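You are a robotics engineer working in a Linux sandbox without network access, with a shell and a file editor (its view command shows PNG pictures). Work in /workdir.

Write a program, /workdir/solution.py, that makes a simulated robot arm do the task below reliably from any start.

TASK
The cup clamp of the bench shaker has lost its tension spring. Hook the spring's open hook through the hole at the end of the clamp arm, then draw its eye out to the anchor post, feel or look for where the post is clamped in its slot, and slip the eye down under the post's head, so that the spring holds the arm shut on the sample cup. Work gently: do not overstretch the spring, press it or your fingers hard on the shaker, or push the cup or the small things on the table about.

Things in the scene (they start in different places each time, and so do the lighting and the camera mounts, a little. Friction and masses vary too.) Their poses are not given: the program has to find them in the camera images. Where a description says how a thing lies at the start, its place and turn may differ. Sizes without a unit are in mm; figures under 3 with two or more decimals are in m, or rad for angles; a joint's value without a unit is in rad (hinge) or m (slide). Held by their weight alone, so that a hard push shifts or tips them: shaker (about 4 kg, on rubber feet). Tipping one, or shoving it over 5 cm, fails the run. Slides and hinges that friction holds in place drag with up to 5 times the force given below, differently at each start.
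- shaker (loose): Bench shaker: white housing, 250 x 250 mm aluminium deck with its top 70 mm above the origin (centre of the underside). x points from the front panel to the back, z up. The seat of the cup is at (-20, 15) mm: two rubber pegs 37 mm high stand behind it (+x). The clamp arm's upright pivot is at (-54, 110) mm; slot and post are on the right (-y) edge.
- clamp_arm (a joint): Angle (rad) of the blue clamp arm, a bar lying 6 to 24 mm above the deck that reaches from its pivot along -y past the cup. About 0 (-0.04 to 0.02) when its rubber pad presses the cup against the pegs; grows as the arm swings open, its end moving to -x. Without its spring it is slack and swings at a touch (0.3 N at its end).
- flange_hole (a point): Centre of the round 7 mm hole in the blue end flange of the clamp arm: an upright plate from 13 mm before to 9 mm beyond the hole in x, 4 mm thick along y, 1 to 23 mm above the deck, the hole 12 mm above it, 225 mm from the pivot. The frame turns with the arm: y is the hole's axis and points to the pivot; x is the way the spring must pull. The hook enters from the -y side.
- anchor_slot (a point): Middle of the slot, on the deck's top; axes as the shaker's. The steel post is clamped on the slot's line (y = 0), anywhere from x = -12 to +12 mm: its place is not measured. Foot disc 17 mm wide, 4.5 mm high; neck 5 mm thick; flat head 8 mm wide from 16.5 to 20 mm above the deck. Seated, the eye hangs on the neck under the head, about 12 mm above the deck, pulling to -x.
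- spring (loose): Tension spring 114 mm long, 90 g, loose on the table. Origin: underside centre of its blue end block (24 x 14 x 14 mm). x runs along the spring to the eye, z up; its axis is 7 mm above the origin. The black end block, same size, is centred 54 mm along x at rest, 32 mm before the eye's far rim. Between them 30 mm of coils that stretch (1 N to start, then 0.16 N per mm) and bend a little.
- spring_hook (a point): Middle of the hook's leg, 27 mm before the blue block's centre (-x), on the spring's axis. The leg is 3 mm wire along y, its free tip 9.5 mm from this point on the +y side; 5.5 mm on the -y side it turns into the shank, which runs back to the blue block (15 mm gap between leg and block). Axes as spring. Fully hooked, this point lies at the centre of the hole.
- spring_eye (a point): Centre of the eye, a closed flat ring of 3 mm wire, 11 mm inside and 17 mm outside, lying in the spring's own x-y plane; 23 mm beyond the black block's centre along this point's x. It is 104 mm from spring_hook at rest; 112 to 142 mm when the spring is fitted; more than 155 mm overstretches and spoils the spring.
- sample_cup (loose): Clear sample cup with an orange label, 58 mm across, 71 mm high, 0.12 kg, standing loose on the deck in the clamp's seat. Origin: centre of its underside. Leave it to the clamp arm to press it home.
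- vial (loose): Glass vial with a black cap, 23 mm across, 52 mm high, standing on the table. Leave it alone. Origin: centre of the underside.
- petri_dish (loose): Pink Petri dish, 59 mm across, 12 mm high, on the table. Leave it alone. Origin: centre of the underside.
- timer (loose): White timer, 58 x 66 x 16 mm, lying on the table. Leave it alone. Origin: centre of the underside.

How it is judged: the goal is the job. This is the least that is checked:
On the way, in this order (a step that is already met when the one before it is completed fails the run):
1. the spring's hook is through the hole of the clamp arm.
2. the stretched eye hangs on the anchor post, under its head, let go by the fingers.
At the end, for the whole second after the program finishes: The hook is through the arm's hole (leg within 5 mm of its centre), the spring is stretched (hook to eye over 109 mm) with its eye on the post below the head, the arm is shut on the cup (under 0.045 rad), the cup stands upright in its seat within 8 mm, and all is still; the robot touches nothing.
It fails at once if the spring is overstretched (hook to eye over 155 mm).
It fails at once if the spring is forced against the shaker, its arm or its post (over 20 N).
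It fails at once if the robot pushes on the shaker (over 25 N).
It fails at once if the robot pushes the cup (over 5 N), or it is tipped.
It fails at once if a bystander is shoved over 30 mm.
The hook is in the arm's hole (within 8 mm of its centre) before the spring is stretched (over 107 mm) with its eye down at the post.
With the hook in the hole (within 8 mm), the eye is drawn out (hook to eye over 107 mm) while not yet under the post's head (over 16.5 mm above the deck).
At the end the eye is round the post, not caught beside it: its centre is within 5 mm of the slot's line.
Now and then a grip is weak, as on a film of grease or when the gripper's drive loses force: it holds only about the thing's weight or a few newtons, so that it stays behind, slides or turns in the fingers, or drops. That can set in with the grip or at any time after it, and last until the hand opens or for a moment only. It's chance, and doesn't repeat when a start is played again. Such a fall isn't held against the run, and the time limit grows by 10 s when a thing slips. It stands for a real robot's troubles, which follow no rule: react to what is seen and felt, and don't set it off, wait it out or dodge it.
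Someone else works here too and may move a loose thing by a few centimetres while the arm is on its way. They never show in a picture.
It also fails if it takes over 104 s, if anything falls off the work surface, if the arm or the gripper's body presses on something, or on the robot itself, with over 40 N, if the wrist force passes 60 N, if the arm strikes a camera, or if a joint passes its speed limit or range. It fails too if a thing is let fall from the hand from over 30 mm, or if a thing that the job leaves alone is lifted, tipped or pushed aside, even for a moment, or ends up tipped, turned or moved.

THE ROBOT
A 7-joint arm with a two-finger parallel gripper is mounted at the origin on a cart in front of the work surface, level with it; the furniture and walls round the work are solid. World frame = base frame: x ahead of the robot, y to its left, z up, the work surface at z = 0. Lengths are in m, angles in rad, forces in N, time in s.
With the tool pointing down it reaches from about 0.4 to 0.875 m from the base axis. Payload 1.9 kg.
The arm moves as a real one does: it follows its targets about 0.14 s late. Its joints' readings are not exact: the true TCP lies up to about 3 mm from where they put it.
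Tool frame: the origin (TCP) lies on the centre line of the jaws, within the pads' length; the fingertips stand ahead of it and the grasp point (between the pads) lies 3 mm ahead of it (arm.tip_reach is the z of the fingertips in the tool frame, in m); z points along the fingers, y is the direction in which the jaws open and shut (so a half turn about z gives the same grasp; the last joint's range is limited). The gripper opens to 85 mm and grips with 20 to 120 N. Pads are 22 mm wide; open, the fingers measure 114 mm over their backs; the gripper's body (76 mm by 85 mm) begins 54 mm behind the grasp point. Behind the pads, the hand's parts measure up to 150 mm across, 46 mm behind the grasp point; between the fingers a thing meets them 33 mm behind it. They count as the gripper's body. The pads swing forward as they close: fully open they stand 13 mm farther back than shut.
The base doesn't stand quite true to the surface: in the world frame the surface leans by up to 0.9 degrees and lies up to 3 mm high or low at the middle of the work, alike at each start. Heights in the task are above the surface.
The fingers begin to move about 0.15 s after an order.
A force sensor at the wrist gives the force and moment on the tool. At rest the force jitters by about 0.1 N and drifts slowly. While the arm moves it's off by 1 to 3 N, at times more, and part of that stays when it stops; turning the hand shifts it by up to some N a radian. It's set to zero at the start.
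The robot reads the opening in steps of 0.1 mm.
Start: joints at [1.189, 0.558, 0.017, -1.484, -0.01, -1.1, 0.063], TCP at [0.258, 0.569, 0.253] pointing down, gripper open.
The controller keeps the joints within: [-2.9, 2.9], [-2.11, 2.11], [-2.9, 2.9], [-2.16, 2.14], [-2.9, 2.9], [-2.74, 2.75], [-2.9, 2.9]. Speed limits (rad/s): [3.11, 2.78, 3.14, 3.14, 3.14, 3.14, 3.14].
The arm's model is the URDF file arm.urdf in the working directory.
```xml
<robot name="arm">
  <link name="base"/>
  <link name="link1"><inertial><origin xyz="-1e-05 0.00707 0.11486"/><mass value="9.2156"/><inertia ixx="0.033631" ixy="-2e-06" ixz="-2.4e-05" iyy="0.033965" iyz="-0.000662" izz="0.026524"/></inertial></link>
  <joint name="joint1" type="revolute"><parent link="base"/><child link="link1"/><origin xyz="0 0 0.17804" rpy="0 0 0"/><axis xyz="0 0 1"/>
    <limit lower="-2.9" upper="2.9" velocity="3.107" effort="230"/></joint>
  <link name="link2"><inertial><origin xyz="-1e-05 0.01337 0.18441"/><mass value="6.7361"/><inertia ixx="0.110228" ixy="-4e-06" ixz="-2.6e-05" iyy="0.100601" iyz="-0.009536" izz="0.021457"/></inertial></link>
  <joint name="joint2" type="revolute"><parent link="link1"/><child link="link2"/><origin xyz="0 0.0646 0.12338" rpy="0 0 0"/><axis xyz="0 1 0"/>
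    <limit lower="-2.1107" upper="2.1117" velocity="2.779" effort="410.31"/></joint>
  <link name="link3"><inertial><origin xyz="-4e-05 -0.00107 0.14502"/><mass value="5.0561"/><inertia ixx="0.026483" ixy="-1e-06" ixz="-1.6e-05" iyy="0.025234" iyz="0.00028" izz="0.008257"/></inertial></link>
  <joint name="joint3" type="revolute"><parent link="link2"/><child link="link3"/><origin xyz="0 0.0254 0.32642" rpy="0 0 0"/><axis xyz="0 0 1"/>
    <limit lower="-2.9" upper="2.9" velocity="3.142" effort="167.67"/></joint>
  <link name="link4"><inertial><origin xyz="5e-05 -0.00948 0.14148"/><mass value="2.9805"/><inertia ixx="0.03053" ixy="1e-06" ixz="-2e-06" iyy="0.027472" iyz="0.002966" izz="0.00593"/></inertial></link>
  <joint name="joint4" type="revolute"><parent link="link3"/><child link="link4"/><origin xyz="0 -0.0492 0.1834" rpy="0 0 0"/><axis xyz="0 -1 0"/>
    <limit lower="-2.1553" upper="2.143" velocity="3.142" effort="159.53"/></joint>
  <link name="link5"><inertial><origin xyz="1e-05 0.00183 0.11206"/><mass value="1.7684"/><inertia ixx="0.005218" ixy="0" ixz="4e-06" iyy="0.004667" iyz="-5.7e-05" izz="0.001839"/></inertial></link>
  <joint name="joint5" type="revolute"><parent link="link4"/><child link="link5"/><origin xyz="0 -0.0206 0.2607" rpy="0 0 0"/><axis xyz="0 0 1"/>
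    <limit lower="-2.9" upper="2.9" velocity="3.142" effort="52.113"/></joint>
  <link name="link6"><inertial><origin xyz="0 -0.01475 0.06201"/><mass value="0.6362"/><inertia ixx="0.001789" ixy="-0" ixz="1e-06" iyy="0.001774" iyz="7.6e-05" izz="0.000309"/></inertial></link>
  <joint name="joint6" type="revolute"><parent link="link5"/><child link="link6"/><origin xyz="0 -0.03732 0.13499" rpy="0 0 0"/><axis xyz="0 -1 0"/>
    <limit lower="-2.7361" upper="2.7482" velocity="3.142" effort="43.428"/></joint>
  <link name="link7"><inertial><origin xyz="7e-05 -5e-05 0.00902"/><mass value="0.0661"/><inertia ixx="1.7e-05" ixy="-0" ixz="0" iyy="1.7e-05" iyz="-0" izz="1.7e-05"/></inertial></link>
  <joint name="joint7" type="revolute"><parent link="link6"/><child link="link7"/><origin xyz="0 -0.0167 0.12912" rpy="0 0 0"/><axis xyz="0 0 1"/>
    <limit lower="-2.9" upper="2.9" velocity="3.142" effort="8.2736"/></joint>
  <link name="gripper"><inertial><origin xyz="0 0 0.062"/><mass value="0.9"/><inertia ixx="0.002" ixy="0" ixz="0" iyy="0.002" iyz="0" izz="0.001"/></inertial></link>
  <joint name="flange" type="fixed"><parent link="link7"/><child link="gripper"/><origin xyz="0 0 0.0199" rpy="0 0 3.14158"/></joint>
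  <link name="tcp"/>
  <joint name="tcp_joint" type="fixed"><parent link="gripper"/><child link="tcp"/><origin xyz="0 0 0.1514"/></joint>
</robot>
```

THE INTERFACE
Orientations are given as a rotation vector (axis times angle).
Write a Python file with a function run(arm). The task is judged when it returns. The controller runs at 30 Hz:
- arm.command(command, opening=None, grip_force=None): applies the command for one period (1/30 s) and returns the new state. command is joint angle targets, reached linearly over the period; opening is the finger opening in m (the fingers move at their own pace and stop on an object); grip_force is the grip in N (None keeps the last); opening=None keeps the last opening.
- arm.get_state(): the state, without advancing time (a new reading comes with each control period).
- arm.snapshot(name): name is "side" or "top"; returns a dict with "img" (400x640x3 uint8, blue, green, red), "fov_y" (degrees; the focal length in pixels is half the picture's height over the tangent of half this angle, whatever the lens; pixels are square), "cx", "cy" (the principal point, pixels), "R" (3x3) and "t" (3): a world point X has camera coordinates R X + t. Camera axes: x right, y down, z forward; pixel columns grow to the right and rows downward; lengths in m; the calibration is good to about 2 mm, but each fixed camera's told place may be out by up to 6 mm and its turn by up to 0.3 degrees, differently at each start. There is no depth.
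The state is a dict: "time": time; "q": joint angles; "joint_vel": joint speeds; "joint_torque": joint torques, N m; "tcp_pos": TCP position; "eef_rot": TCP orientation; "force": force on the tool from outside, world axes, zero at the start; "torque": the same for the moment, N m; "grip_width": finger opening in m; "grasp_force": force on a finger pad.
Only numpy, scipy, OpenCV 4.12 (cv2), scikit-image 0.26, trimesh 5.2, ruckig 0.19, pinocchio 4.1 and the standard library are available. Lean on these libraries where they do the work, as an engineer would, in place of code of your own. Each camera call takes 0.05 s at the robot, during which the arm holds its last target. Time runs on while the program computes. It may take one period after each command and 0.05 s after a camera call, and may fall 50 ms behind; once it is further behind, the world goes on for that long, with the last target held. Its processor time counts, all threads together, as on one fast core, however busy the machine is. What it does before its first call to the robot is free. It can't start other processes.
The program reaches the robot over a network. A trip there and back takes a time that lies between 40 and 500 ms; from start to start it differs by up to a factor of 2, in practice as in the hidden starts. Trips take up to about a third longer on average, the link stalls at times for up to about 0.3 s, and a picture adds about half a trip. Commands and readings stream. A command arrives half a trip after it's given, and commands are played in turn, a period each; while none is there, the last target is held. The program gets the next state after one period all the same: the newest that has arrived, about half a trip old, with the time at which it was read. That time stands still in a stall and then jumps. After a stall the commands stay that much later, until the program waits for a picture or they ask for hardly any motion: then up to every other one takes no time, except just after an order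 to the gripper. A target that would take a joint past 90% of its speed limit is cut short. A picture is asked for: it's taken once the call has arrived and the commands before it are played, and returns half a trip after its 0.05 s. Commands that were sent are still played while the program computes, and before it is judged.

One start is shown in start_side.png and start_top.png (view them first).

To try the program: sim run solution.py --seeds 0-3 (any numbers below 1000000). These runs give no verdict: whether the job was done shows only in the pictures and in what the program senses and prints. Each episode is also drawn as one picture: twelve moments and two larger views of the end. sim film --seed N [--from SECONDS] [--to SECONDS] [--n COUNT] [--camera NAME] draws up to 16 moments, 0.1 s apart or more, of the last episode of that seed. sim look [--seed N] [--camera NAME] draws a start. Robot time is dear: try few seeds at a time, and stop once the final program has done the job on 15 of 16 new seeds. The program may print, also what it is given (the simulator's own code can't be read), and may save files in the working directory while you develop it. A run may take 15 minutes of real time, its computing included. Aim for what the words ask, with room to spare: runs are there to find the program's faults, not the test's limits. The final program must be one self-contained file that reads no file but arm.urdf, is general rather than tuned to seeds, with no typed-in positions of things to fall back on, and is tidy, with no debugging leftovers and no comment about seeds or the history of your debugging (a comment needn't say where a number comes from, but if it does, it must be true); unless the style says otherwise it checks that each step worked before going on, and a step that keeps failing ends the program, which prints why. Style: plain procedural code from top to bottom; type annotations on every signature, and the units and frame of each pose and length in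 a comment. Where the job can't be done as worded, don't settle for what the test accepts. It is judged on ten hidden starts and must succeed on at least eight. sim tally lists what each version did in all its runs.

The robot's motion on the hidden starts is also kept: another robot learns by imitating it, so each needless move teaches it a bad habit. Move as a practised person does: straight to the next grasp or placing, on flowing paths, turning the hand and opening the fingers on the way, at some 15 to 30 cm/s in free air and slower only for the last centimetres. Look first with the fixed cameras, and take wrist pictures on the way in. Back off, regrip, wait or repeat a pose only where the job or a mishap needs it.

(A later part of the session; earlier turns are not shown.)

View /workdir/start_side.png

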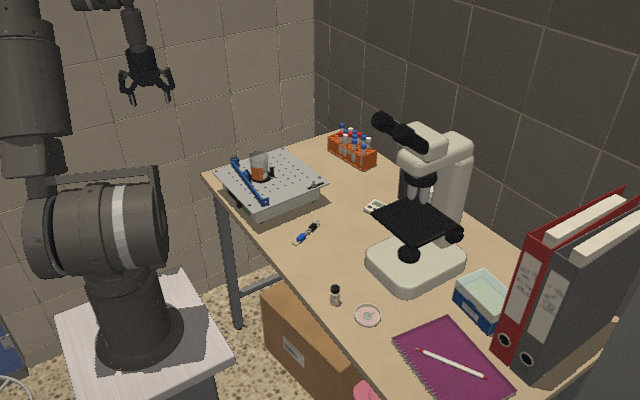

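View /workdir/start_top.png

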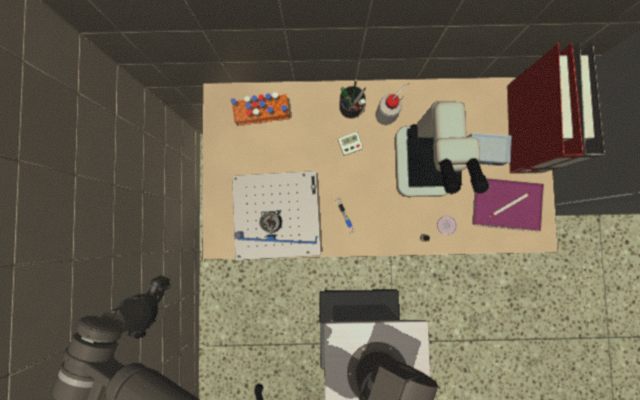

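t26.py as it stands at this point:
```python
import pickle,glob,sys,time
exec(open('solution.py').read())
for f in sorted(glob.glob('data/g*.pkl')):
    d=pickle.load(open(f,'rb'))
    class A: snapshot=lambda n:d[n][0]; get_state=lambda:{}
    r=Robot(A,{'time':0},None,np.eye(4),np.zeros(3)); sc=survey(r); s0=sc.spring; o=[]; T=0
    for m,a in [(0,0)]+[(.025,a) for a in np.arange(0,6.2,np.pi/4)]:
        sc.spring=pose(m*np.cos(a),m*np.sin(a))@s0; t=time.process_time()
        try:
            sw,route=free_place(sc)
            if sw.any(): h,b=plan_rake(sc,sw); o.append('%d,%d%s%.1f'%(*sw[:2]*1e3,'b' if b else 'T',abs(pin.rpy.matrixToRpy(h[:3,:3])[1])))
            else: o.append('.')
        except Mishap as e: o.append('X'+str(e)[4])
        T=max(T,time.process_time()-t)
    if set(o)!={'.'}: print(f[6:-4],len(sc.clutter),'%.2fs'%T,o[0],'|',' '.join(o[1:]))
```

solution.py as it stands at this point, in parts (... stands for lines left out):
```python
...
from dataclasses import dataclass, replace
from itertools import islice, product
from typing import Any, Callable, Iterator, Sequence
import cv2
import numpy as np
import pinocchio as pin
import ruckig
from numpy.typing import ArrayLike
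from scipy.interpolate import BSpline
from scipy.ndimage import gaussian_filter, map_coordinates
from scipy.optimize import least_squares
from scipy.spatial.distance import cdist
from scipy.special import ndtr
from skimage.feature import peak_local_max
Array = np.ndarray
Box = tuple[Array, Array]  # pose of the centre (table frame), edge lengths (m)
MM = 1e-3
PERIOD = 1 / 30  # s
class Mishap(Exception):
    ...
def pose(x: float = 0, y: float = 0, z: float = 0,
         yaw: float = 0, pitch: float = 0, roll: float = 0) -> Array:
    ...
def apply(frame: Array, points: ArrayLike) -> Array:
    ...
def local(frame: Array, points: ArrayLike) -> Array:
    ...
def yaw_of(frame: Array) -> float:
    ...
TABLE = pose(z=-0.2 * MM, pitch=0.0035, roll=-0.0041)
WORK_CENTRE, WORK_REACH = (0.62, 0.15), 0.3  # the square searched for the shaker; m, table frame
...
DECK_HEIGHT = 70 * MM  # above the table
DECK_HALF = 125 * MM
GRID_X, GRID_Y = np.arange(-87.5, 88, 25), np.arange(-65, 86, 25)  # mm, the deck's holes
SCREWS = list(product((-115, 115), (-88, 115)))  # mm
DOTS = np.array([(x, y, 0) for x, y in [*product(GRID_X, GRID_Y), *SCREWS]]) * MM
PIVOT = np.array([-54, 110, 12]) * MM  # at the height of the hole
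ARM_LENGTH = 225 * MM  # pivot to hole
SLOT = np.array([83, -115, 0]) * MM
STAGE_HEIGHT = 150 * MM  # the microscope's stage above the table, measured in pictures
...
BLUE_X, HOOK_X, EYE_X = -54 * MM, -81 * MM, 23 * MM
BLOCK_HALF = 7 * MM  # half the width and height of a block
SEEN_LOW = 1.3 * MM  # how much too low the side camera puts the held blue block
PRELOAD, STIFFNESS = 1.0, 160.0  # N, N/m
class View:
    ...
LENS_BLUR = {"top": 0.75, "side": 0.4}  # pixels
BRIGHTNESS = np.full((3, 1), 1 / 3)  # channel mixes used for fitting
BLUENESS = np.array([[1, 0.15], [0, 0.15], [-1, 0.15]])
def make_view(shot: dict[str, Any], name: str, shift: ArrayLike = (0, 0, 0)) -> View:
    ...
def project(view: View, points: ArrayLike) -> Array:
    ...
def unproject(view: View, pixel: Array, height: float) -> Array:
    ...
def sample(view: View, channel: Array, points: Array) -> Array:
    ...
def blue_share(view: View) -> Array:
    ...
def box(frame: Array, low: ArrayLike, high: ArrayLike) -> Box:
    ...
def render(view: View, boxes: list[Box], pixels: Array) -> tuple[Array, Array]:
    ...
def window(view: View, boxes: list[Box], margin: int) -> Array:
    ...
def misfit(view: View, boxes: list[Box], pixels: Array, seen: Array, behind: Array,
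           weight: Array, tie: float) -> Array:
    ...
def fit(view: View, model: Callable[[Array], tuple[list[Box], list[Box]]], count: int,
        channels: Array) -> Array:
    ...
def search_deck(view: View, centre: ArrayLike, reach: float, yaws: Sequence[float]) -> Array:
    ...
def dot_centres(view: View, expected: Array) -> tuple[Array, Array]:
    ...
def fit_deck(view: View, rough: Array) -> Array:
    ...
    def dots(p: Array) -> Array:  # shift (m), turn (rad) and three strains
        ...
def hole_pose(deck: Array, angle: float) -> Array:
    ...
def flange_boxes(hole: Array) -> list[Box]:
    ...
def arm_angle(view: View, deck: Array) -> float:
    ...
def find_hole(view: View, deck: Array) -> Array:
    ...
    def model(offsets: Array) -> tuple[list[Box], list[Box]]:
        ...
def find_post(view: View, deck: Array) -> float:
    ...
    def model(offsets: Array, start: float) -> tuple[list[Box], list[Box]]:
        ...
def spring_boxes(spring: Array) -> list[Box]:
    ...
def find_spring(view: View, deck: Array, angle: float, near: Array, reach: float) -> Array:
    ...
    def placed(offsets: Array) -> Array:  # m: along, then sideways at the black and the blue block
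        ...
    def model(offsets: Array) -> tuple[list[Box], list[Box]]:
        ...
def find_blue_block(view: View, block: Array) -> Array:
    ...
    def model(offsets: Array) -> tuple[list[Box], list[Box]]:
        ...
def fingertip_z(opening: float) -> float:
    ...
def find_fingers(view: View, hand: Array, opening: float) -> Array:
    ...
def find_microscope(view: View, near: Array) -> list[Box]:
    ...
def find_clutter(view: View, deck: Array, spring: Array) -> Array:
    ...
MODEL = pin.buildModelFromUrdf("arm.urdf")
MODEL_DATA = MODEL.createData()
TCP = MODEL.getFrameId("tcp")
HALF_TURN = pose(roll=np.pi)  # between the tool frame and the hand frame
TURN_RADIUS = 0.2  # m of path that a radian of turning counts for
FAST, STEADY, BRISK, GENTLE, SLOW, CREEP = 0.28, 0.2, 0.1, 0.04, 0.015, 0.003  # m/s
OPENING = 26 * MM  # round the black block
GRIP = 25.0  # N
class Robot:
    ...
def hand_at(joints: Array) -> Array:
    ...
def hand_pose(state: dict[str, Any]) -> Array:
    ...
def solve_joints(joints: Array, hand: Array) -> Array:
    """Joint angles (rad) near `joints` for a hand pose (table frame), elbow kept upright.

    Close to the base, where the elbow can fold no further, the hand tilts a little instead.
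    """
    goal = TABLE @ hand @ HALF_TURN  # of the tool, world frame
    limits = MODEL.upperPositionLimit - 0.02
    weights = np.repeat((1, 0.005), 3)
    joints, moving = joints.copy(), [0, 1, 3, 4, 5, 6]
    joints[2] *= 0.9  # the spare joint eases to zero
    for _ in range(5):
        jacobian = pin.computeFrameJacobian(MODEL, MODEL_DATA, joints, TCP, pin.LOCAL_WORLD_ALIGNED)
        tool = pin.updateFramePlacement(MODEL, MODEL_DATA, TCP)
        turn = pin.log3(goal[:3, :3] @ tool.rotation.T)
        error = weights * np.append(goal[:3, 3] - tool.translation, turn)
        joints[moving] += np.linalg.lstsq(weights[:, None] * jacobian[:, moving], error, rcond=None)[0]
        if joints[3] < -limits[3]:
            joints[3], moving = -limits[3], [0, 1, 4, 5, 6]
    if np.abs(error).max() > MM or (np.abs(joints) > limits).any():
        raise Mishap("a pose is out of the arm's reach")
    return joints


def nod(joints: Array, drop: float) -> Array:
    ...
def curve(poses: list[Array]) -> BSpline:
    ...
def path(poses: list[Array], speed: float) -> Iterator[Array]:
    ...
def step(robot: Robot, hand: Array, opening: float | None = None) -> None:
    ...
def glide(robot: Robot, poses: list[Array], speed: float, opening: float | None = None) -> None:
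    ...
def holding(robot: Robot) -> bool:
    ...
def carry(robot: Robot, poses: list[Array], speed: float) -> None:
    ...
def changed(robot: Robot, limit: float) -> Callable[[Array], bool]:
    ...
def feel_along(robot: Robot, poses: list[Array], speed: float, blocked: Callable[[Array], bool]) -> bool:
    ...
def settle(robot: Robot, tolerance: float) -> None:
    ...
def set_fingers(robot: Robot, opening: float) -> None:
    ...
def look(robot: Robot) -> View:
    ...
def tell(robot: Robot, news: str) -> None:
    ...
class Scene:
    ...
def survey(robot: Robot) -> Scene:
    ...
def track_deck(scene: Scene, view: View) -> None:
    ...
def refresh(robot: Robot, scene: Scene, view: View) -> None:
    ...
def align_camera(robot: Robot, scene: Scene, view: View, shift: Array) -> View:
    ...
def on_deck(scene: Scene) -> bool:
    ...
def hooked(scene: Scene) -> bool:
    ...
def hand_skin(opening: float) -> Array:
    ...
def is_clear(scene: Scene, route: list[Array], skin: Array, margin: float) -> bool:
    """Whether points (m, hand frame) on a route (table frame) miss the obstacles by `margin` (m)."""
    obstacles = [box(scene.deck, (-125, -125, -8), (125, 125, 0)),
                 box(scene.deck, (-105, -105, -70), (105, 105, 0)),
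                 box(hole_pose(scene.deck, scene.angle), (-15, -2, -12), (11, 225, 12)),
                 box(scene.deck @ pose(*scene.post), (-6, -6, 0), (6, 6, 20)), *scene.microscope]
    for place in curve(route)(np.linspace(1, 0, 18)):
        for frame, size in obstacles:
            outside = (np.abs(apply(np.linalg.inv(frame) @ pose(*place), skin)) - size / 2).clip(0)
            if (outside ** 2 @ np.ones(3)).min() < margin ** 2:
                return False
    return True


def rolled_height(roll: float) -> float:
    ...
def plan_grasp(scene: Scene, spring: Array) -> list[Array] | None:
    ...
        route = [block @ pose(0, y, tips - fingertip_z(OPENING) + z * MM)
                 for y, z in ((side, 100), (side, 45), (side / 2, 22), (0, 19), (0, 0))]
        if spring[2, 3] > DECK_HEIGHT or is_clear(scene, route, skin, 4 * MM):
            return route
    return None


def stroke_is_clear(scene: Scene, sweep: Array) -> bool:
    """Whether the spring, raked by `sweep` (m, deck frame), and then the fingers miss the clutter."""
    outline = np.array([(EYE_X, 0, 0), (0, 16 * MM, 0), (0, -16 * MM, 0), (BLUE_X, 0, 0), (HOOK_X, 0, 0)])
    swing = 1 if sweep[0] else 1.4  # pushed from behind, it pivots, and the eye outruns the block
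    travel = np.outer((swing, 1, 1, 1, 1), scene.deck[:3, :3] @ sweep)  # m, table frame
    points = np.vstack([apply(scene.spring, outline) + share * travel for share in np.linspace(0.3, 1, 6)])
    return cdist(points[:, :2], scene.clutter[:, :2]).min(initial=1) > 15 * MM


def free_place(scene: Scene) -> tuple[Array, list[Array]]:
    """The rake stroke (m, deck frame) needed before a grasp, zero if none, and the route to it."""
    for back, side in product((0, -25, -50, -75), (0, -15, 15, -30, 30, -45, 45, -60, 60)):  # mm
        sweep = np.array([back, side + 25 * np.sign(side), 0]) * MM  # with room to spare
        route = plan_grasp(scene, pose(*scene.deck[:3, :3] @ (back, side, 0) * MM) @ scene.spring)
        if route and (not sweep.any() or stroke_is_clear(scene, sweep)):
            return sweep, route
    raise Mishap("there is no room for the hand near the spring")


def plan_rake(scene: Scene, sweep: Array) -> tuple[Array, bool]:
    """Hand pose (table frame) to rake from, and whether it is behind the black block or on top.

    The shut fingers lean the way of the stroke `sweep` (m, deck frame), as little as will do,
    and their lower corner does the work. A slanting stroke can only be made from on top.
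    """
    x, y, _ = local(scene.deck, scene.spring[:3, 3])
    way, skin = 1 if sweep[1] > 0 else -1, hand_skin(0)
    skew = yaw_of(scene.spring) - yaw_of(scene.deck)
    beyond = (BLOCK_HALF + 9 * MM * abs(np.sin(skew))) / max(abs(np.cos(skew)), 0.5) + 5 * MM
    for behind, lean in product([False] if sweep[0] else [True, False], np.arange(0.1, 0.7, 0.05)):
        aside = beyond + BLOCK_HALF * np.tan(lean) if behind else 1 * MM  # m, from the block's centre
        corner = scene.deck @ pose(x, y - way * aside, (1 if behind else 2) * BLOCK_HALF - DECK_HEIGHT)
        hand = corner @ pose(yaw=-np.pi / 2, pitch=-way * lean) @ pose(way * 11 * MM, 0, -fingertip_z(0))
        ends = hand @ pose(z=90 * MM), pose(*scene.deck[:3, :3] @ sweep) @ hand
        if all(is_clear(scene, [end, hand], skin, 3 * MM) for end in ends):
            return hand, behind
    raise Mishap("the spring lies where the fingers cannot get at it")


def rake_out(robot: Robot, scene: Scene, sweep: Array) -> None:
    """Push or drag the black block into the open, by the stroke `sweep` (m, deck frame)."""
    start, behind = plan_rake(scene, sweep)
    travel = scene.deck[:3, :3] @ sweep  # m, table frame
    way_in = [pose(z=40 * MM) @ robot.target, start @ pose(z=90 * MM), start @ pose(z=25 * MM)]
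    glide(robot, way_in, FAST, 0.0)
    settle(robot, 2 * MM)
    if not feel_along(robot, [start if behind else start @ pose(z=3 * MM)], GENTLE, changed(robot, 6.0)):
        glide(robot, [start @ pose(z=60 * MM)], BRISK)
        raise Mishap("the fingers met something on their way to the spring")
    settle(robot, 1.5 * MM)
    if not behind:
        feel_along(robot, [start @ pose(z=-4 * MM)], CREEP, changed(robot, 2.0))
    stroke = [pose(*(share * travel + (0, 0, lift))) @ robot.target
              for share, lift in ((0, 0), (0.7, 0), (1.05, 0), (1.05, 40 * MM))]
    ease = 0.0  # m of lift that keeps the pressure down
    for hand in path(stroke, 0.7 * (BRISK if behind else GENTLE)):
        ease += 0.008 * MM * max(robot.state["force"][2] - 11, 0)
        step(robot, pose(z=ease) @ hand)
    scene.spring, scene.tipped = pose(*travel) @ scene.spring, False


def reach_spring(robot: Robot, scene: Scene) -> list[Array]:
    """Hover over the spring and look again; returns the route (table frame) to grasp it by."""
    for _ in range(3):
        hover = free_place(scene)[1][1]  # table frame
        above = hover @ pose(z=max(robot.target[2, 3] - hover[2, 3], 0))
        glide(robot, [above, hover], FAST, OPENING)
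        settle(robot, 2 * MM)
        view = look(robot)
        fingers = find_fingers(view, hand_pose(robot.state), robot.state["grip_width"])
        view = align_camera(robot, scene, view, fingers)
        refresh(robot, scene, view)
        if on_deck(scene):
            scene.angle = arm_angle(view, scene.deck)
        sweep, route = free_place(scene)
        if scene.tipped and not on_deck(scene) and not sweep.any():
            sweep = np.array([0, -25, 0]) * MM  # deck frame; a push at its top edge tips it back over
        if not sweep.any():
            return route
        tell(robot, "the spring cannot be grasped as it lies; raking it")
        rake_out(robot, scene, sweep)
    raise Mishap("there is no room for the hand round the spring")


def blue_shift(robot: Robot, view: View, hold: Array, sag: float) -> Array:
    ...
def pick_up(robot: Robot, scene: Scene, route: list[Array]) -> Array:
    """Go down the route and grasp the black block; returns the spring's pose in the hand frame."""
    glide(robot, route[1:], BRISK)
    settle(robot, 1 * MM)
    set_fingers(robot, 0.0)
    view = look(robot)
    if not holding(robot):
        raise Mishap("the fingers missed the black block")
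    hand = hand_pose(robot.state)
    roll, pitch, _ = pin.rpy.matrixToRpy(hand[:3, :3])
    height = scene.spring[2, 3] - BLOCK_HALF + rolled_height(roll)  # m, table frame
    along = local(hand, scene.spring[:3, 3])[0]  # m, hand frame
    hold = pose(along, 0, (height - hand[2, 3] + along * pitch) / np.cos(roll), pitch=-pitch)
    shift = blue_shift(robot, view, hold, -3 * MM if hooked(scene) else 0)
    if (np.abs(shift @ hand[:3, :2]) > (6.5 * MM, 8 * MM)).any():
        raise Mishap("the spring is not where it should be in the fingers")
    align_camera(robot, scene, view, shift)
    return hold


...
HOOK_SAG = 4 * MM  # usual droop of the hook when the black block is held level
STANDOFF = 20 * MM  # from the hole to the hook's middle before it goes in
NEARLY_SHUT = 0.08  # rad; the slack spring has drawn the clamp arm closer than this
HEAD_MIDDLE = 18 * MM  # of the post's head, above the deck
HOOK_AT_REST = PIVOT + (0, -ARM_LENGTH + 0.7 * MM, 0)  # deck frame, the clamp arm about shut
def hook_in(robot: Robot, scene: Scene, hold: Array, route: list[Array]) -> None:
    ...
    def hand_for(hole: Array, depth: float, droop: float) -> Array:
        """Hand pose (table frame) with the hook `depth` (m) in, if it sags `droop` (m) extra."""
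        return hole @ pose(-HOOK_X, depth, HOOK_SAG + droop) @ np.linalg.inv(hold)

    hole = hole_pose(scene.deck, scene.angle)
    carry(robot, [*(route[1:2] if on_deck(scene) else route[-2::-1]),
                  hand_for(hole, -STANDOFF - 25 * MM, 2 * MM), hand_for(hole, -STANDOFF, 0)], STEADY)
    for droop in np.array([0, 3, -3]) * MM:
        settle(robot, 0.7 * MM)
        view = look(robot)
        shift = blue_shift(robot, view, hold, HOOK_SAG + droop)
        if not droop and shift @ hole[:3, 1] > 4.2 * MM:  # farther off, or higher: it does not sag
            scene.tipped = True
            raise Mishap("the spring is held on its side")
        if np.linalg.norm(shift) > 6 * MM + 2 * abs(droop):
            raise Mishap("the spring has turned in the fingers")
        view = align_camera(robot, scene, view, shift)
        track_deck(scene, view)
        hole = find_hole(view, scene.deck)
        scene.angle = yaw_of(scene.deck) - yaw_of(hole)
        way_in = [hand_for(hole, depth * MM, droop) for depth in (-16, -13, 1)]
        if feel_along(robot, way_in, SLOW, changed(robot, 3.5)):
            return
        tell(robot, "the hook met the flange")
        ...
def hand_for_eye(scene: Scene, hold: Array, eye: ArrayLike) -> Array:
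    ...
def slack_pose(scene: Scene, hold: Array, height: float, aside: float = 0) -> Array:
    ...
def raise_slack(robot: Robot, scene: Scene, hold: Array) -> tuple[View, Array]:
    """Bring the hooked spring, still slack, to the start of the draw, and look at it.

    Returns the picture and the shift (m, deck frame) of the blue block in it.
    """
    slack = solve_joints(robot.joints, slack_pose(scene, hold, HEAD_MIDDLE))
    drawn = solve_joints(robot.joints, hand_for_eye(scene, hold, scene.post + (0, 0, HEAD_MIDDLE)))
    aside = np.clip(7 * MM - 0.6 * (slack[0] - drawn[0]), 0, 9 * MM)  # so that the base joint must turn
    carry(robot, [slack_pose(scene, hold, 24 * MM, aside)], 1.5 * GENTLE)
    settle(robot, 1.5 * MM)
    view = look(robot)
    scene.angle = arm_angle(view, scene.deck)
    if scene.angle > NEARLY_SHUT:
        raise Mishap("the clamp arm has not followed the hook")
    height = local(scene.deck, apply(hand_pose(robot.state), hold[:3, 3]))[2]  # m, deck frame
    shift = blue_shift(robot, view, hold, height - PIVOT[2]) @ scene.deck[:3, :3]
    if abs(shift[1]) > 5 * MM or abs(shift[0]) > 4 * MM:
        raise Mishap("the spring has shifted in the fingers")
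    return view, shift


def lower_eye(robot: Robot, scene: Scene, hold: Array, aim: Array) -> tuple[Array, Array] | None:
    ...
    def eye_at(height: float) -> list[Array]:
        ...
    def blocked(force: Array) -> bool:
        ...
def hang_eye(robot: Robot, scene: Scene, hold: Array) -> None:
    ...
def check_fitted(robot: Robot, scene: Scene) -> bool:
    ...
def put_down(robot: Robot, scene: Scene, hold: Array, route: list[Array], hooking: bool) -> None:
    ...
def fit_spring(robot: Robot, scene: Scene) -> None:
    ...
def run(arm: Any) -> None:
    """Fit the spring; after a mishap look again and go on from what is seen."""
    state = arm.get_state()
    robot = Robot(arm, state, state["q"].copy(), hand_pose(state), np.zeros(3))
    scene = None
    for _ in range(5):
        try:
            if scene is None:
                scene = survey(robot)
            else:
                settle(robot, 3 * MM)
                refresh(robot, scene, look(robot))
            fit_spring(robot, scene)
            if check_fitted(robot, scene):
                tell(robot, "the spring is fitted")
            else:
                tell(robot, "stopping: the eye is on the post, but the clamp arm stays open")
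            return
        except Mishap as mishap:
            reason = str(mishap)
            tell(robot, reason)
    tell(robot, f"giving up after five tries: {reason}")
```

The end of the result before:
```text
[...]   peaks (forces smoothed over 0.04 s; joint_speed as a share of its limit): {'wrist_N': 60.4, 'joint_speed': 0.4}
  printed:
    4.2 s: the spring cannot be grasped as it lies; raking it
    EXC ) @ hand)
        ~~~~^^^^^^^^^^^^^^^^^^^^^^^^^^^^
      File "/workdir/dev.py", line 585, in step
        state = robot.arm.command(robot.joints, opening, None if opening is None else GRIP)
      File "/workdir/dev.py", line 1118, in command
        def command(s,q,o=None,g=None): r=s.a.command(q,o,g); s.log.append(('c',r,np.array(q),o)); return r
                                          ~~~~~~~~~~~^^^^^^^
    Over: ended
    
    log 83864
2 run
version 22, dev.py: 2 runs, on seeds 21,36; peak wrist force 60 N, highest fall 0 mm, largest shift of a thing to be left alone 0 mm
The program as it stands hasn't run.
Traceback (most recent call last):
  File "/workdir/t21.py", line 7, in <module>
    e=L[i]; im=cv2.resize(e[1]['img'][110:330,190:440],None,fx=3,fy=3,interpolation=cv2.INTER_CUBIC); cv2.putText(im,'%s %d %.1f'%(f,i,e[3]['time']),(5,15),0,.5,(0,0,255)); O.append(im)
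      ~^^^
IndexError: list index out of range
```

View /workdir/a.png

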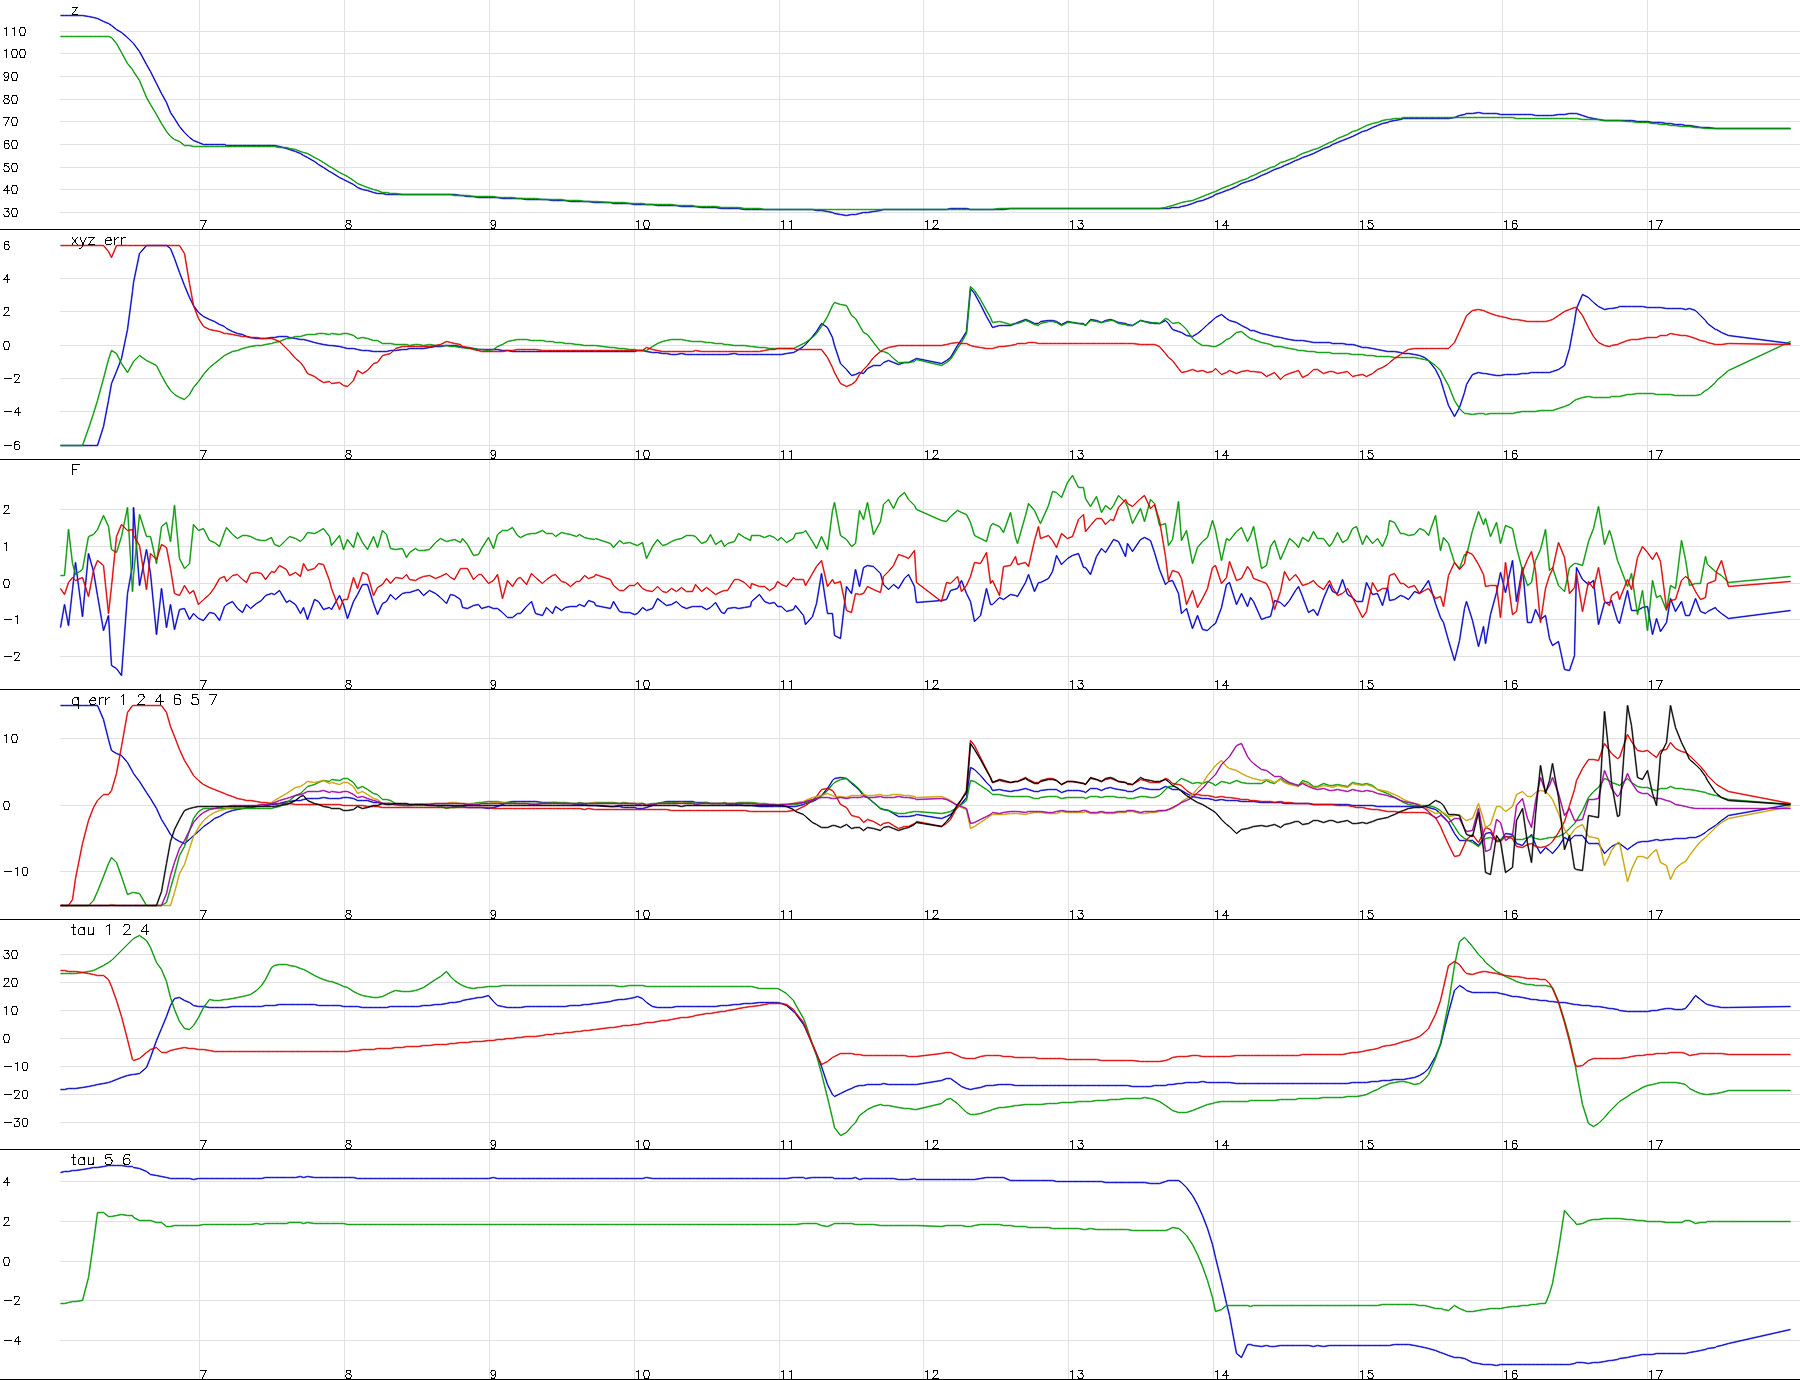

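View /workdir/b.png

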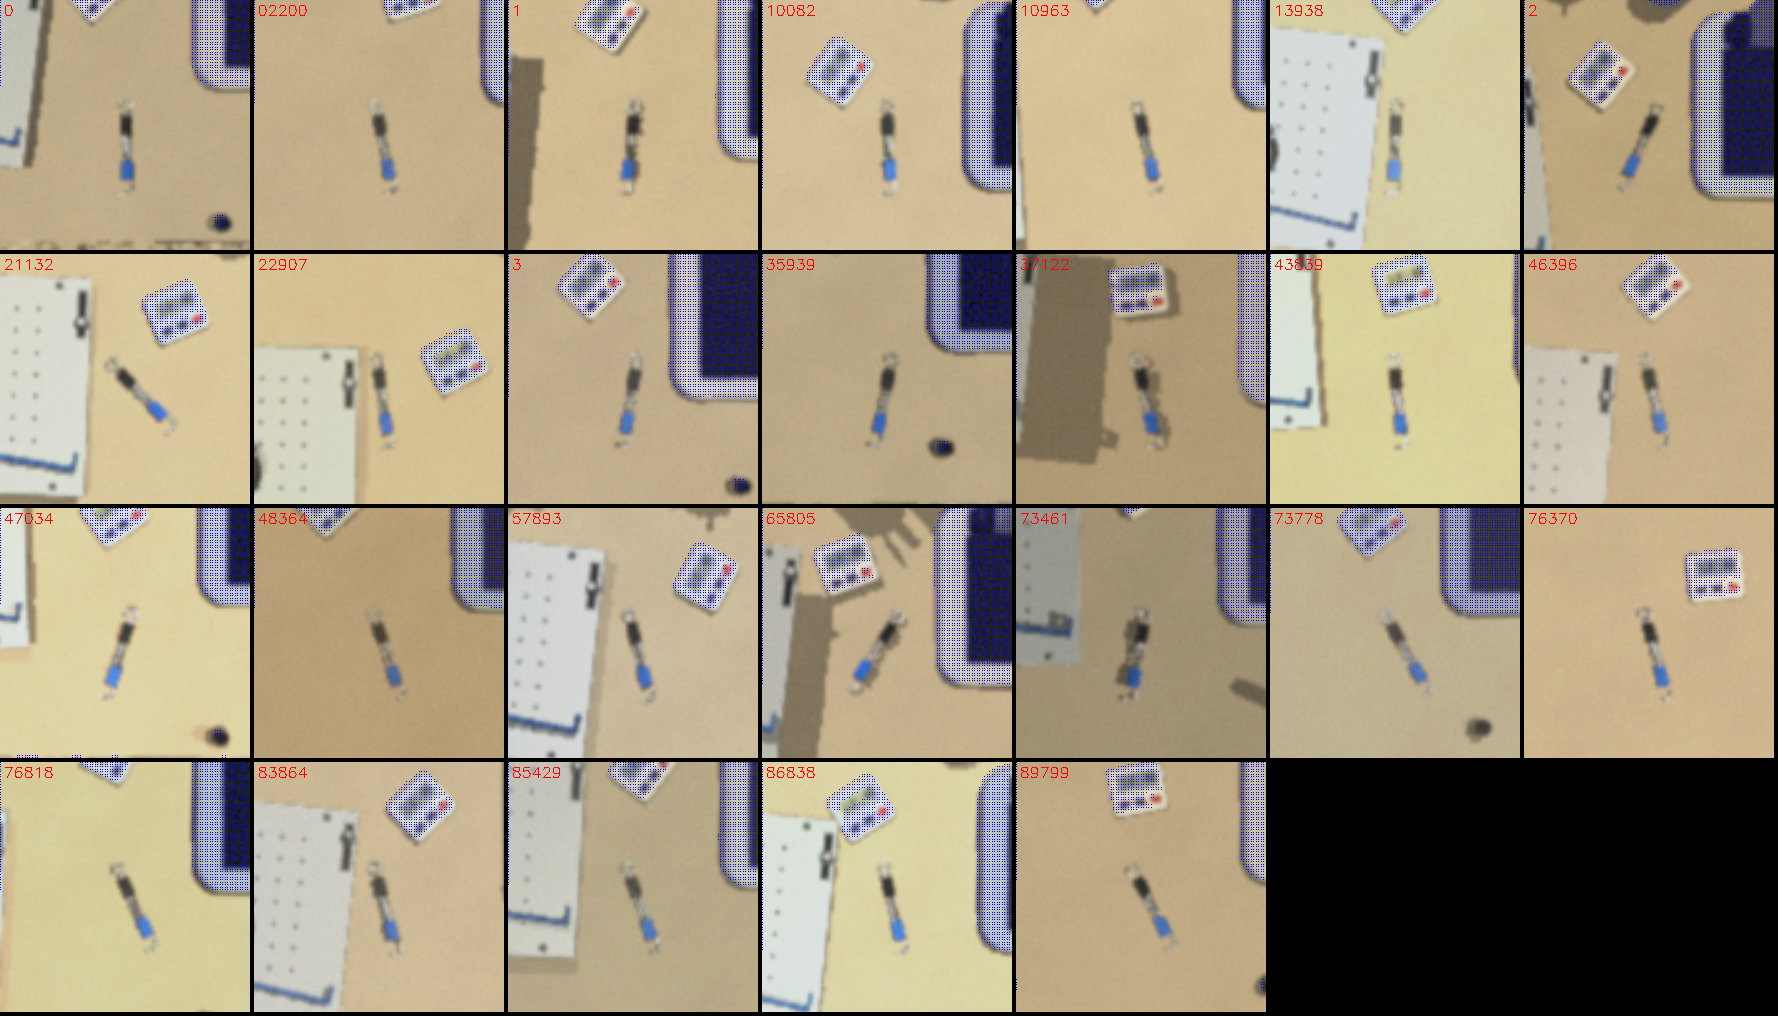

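```bash
cd /workdir && export OMP_NUM_THREADS=1; python - <<'E'
import pickle
exec(open('solution.py').read())
np.set_printoptions(precision=1,suppress=True)
L=[e for e in pickle.load(open('data/s1_22907.pkl','rb')) if e[0]=='s']
it=iter(L)
class A: snapshot=lambda n:next(it)[1]; get_state=lambda:{}
r=Robot(A,{'time':0},None,np.eye(4),np.zeros(3)); sc=survey(r)
for e in L[2:4]:
    s=find_spring(make_view(e[1],'side',r.side_shift),sc.deck,sc.angle,hand_pose(e[3]),.2); print(local(sc.deck,apply(s,[(0,0,0),(EYE_X,0,0),(HOOK_X,0,0)]))[:,:2].ravel()*1e3)
E
python - <<'E'
s=open('solution.py').read()
def rep(a,b):
    global s
    assert s.count(a)==1,(s.count(a),a)
    s=s.replace(a,b)
i=s.index('def stroke_is_clear'); j=s.index('def reach_spring')
s=s[:i]+'''def stroke_is_clear(scene: Scene, sweep: Array) -> bool:
    """Whether the spring, raked by `sweep` (m, deck frame), and then the fingers miss the clutter."""
    outline = np.array([(EYE_X, 0, 0), (0, 16 * MM, 0), (0, -16 * MM, 0), (BLUE_X, 0, 0), (HOOK_X, 0, 0)])
    travel = np.tile(sweep * (0.8, 1, 0), (5, 1))  # the block slips a little along the fingers
    travel[0, 1] *= 1.3  # the spring pivots, so the eye outruns the block
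    start, travel = apply(scene.spring, outline), travel @ scene.deck[:3, :3].T  # m, table frame
    points = np.vstack([start + share * travel for share in np.linspace(0.3, 1, 6)])
    return cdist(points[:, :2], scene.clutter[:, :2]).min(initial=1) > 14 * MM


def free_place(scene: Scene) -> tuple[Array, list[Array]]:
    """The rake stroke (m, deck frame) needed before a grasp, zero if none, and the route to it."""
    for back, side in product((0, -30, -60), (0, -15, 15, -30, 30, -45, 45, -60, 60)):  # mm, deck frame
        sweep = np.array([back, side + 25 * np.sign(side), 0]) * MM  # with room to spare
        route = plan_grasp(scene, pose(*scene.deck[:3, :3] @ (back, side, 0) * MM) @ scene.spring)
        if route and (not sweep.any() or side and stroke_is_clear(scene, sweep)):
            return sweep, route
    raise Mishap("there is no room for the hand near the spring")


def plan_rake(scene: Scene, sweep: Array) -> list[Array]:
    """Hand poses (table frame) of a stroke that pushes the black block by `sweep` (m, deck frame).

    The lower corner of the shut fingers does the work. To get it behind the block the hand leans
    the way of the stroke, as little as will do, and it straightens up as it goes.
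    """
    x, y, _ = local(scene.deck, scene.spring[:3, 3])
    way, skin = np.sign(sweep[1]), hand_skin(0)
    skew = yaw_of(scene.spring) - yaw_of(scene.deck)
    beyond = (BLOCK_HALF + 9 * MM * abs(np.sin(skew))) / max(abs(np.cos(skew)), 0.5) + 5 * MM
    for lean in np.arange(0.1, 0.7, 0.03):
        corner = np.array([x, y - way * (beyond + BLOCK_HALF * np.tan(lean)), BLOCK_HALF - DECK_HEIGHT])
        stroke = [scene.deck @ pose(*(corner + share * sweep + (0, 0, lift)), yaw=-np.pi / 2,
                                    pitch=-way * max(lean - 0.15 * share, 0.1))
                  @ pose(way * 11 * MM, 0, -fingertip_z(0))
                  for share, lift in ((0, 0), (0.7, 0), (1.05, 0), (1.05, 40 * MM))]
        if is_clear(scene, [stroke[0] @ pose(z=90 * MM), stroke[0], *stroke], skin, 3 * MM):
            return stroke
    raise Mishap("the spring lies where the fingers cannot get behind it")


def rake_out(robot: Robot, scene: Scene, sweep: Array) -> None:
    """Push the black block into the open, by the stroke `sweep` (m, deck frame)."""
    start, *stroke = plan_rake(scene, sweep)
    way_in = [pose(z=40 * MM) @ robot.target, start @ pose(z=90 * MM), start @ pose(z=25 * MM)]
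    glide(robot, way_in, FAST, 0.0)
    settle(robot, 2 * MM)
    if not feel_along(robot, [start], GENTLE, changed(robot, 6.0)):
        glide(robot, [start @ pose(z=60 * MM)], BRISK)
        raise Mishap("the fingers met something on their way behind the spring")
    settle(robot, 1.5 * MM)
    glide(robot, stroke, 0.7 * BRISK)
    scene.spring, scene.tipped = pose(*scene.deck[:3, :3] @ sweep) @ scene.spring, False


'''+s[j:]
rep("np.linspace(1, 0, 18)","np.linspace(1, 0, 4 * len(route) - 2)")
open('solution.py','w').write(s)
E
sed -i "s/h,b=plan_rake(sc,sw)/h,b=plan_rake(sc,sw)[0],1/" t26.py; python t26.py
```

```text
[  97.  -144.4  118.9 -137.3   19.9 -169.2]
[  76.1 -190.8   99.1 -191.7   -4.9 -187.9]
13938 187 0.09s 0,-55b0.5 | Xs Xs Xs Xs 0,-55b0.5 0,-40b0.1 . 0,-40b0.2
2 2806 0.08s . | . . . . . 0,40b0.3 0,55b0.4 0,40b0.3
21132 438 0.14s 0,-40b0.3 | -30,-40b0.3 Xs Xs Xs 0,-40b0.3 . . .
22907 401 0.18s -60,-55b0.5 | Xe Xe Xe Xs -30,-55b0.5 -60,-40b0.2 . Xe
3 2474 0.15s . | . . . . . 0,40b0.3 0,55b0.4 0,40b0.3
35939 1357 0.05s . | . . . . . . . 0,40b0.3
46396 336 0.13s 0,-40b0.2 | . Xs Xs Xs 0,-40b0.3 . . .
57893 434 0.09s 0,-40b0.2 | -30,-40b0.3 Xs Xs 0,-55b0.5 0,-40b0.2 . . .
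65805 2555 0.05s . | . . . . . . 0,40b0.3 .
73778 1717 0.05s . | . . . . . . . 0,40b0.2
83864 426 0.07s 0,-55b0.4 | Xs Xs Xs Xs 0,-40b0.3 . . 0,-40b0.2
85429 1007 0.02s . | . 0,-40b0.1 0,-40b0.2 . . . . .
86838 1403 0.03s . | . 0,-40b0.2 0,-40b0.2 . . . . .
```

```bash
cd /workdir && export OMP_NUM_THREADS=1; python - <<'E'
s=open('solution.py').read()
def rep(a,b):
    global s
    assert s.count(a)==1,(s.count(a),a)
    s=s.replace(a,b)
rep('''    travel = np.tile(sweep * (0.8, 1, 0), (5, 1))  # the block slips a little along the fingers
    travel[0, 1] *= 1.3  # the spring pivots, so the eye outruns the block
''','''    # The fingers start a little behind the block, and on a slant it slips along them.
    travel = np.tile((0.4 * sweep[0], sweep[1] - 6 * MM * np.sign(sweep[1]), 0), (5, 1))
    travel[0, 1] *= 1.3  # the spring pivots, so the eye outruns the block
''')
rep('''    for back, side in product((0, -30, -60), (0, -15, 15, -30, 30, -45, 45, -60, 60)):  # mm, deck frame
        sweep = np.array([back, side + 25 * np.sign(side), 0]) * MM  # with room to spare
        route = plan_grasp(scene, pose(*scene.deck[:3, :3] @ (back, side, 0) * MM) @ scene.spring)
        if route and (not sweep.any() or side and stroke_is_clear(scene, sweep)):
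            return sweep, route
''','''    for side in np.array([0, -15, 15, -30, 30, -45, 45, -60, 60]) * MM:  # along the deck's y
        route = plan_grasp(scene, pose(*side * scene.deck[:3, 1]) @ scene.spring)
        if route and not side:
            return np.zeros(3), route
        for slant, spare in product(np.array([0, -30, -60]) * MM, np.array([25, 15]) * MM):
            sweep = np.array([slant, side + spare * np.sign(side), 0])
            if route and stroke_is_clear(scene, sweep):
                return sweep, route
''')
open('solution.py','w').write(s)
E
python t26.py; awk 'length>106 {print NR": "length}' solution.py; sim run solution.py --seeds 36,21,15 | grep -v drawn; sim tally | tail -1
```

```text
13938 187 0.10s 0,-55b0.5 | Xs Xs Xs Xs 0,-55b0.5 0,-40b0.1 . 0,-40b0.2
2 2806 0.11s . | . . . . . 0,40b0.3 0,55b0.4 0,40b0.3
21132 438 0.15s 0,-40b0.3 | -30,-40b0.3 Xs Xs Xs 0,-40b0.3 . . .
22907 401 0.08s -60,-45b0.5 | Xe Xe Xe Xs 0,-45b0.5 -30,-30b0.2 . Xe
3 2474 0.09s . | . . . . . 0,40b0.3 0,55b0.4 0,40b0.3
35939 1357 0.05s . | . . . . . . . 0,40b0.3
46396 336 0.08s 0,-40b0.2 | . Xs Xs Xs 0,-40b0.3 . . .
57893 434 0.09s 0,-40b0.2 | 0,-40b0.3 Xs Xs 0,-55b0.5 0,-40b0.2 . . .
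65805 2555 0.05s . | . . . . . . 0,40b0.3 .
73778 1717 0.07s . | . . . . . . . 0,40b0.2
83864 426 0.13s 0,-55b0.4 | Xs Xs Xs Xs 0,-40b0.3 . . 0,-40b0.2
85429 1007 0.04s . | . 0,-40b0.1 0,-40b0.2 . . . . .
86838 1403 0.06s . | . 0,-40b0.2 0,-40b0.2 . . . . .
seed 36: ran (45.23 s, 0.97 s of it while the program computed)
  peaks (forces smoothed over 0.04 s; joint_speed as a share of its limit): {'wrist_N': 8.4, 'joint_speed': 0.4}
  printed:
    4.5 s: the spring cannot be grasped as it lies; raking it
    13.1 s: the spring cannot be grasped as it lies; raking it
    34.7 s: the eye met the post's head
    43.9 s: the spring is fitted
seed 21: ran (32.13 s, 0.63 s of it while the program computed)
  peaks (forces smoothed over 0.04 s; joint_speed as a share of its limit): {'wrist_N': 9.95, 'joint_speed': 0.38}
  printed:
    4.3 s: the spring cannot be grasped as it lies; raking it
    30.8 s: the spring is fitted
seed 15: ran (31.52 s, 0.82 s of it while the program computed)
  peaks (forces smoothed over 0.04 s; joint_speed as a share of its limit): {'wrist_N': 10.7, 'joint_speed': 0.36}
  printed:
    4.4 s: the spring cannot be grasped as it lies; raking it
    30.1 s: the spring is fitted
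3 run
version 23, solution.py as it stands: 3 runs, on seeds 15,21,36; peak wrist force 11 N, highest fall 0 mm, largest shift of a thing to be left alone 0 mm
```

```bash
cd /workdir && sim run solution.py --seeds 44-51 | grep -v drawn; sim tally | tail -1
```

```text
seed 44: ran (22.55 s, 0.47 s of it while the program computed)
  peaks (forces smoothed over 0.04 s; joint_speed as a share of its limit): {'wrist_N': 9.04, 'joint_speed': 0.16}
  printed:
    21.1 s: the spring is fitted
seed 45: ran (23.4 s, 0.55 s of it while the program computed)
  peaks (forces smoothed over 0.04 s; joint_speed as a share of its limit): {'wrist_N': 8.06, 'joint_speed': 0.29}
  printed:
    22.0 s: the spring is fitted
seed 46: ran (21.63 s, 0.55 s of it while the program computed)
  peaks (forces smoothed over 0.04 s; joint_speed as a share of its limit): {'wrist_N': 8.57, 'joint_speed': 0.28}
  printed:
    20.3 s: the spring is fitted
seed 47: ran (23.55 s, 0.44 s of it while the program computed)
  peaks (forces smoothed over 0.04 s; joint_speed as a share of its limit): {'wrist_N': 8.67, 'joint_speed': 0.18}
  printed:
    22.1 s: the spring is fitted
seed 48: ran (29.59 s, 0.49 s of it while the program computed)
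  peaks (forces smoothed over 0.04 s; joint_speed as a share of its limit): {'wrist_N': 10.71, 'joint_speed': 0.17}; upsets: ['spring was moved 16 mm at 3.1 s']
  printed:
    18.4 s: the eye met the post's head
    28.2 s: the spring is fitted
seed 49: ran (99.39 s, 2.12 s of it while the program computed)
  peaks (forces smoothed over 0.04 s; joint_speed as a share of its limit): {'wrist_N': 8.6, 'joint_speed': 0.41}; upsets: ['spring was moved 26 mm at 3.4 s']
  printed:
    15.6 s: the spring is held on its side
    17.4 s: the spring cannot be grasped as it lies; raking it
    36.7 s: the spring is held on its side
    38.5 s: the spring cannot be grasped as it lies; raking it
    57.6 s: the spring is held on its side
    59.2 s: the spring cannot be grasped as it lies; raking it
    77.9 s: the spring is held on its side
    79.5 s: the spring cannot be grasped as it lies; raking it
    97.9 s: the spring is held on its side
    97.9 s: giving up after five tries: the spring is held on its side
seed 50: ran (24.03 s, 0.48 s of it while the program computed)
  peaks (forces smoothed over 0.04 s; joint_speed as a share of its limit): {'wrist_N': 10.59, 'joint_speed': 0.16}
  printed:
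    22.6 s: the spring is fitted
seed 51: ran (45.3 s, 1.08 s of it while the program computed)
  peaks (forces smoothed over 0.04 s; joint_speed as a share of its limit): {'wrist_N': 9.9, 'joint_speed': 0.35}
  printed:
    12.1 s: the hook met the flange
    15.8 s: the hook met the flange
    19.3 s: the hook met the flange
    25.1 s: the hook would not go into the hole
    43.9 s: the spring is fitted
8 run
version 23, solution.py as it stands: 11 runs, on seeds 15,21,36,44-51; peak wrist force 11 N, highest fall 5 mm, largest shift of a thing to be left alone 0 mm
```

```bash
cd /workdir && export OMP_NUM_THREADS=1; cat > mkdev.py <<'E'
import sys
s=open('solution.py').read()
s=s.replace("    if (np.abs(shift @ hand[:3, :2])","    tell(robot,f'pick roll {roll:.2f} yaw {yaw_of(hand):.2f} at {hand[:3,3]*1e3} shift {shift*1e3} hold {hold[:3,3]*1e3}')\n    if (np.abs(shift @ hand[:3, :2])")
s=s.replace("        shift = blue_shift(robot, view, hold, HOOK_SAG + droop)\n","        shift = blue_shift(robot, view, hold, HOOK_SAG + droop)\n        tell(robot,f'hover {shift@hole[:3,:3]*1e3}')\n")
s=s.replace("        view = align_camera(robot, scene, view, fingers)\n","        view = align_camera(robot, scene, view, fingers)\n        tell(robot,f'fingers {fingers*1e3}')\n")
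s=s.replace("        way_in = [hand_for(hole","        tell(robot,f'hole r {np.linalg.norm(local(scene.deck, hole[:3,3])-PIVOT)*1e3:.1f} angle {scene.angle:.3f} {arm_angle(view,scene.deck):.3f}')\n        way_in = [hand_for(hole")
s=s.replace("    if abs(shift[1]) > 5 * MM","    tell(robot,f'sight {shift*1e3}')\n    if abs(shift[1]) > 5 * MM")
s=s.replace('tell(robot, "the hook met the flange")','tell(robot, f"met flange {robot.state[\'force\']} depth {local(hole,apply(hand_pose(robot.state)@hold,(HOOK_X,0,0)))*1e3}")')
if len(sys.argv)>2: s=s.replace("for _ in range(5):\n        try","for _ in range(%s):\n        try"%sys.argv[2])
open('dev.py','w').write(s+f"TAG='{sys.argv[1]}'\n"+open('rec.py').read())
E
python mkdev.py s2 1; sim run dev.py --seeds 49,51 | grep -v drawn
```

```text
seed 49: ran (17.04 s, 0.38 s of it while the program computed)
  peaks (forces smoothed over 0.04 s; joint_speed as a share of its limit): {'wrist_N': 7.53, 'joint_speed': 0.25}; upsets: ['spring was moved 26 mm at 3.3 s']
  printed:
    4.5 s: fingers [ 1.85 -4.7  -0.  ]
    6.9 s: pick roll -0.00 yaw 0.40 at [609.27  44.53  24.93] shift [ 0.75  0.87 -0.  ] hold [ -0.31   0.   -17.92]
    9.9 s: hover [-0.78  5.08  0.  ]
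    15.6 s: the spring is held on its side
    15.6 s: giving up after five tries: the spring is held on its side
    log 64178
seed 51: ran (23.22 s, 0.57 s of it while the program computed)
  peaks (forces smoothed over 0.04 s; joint_speed as a share of its limit): {'wrist_N': 9.26, 'joint_speed': 0.27}
  printed:
    5.1 s: fingers [-2.88  1.82 -0.  ]
    7.8 s: pick roll -0.00 yaw 0.17 at [535.45   2.96  24.83] shift [ 1.14  1.28 -0.  ] hold [ -0.09   0.   -17.83]
    10.6 s: hover [-0.57  1.68 -0.  ]
    10.6 s: hole r 224.8 angle 0.161 0.161
    14.3 s: sight [-0.34 -0.15  0.  ]
    21.8 s: the spring is fitted
    log 23908
2 run
```

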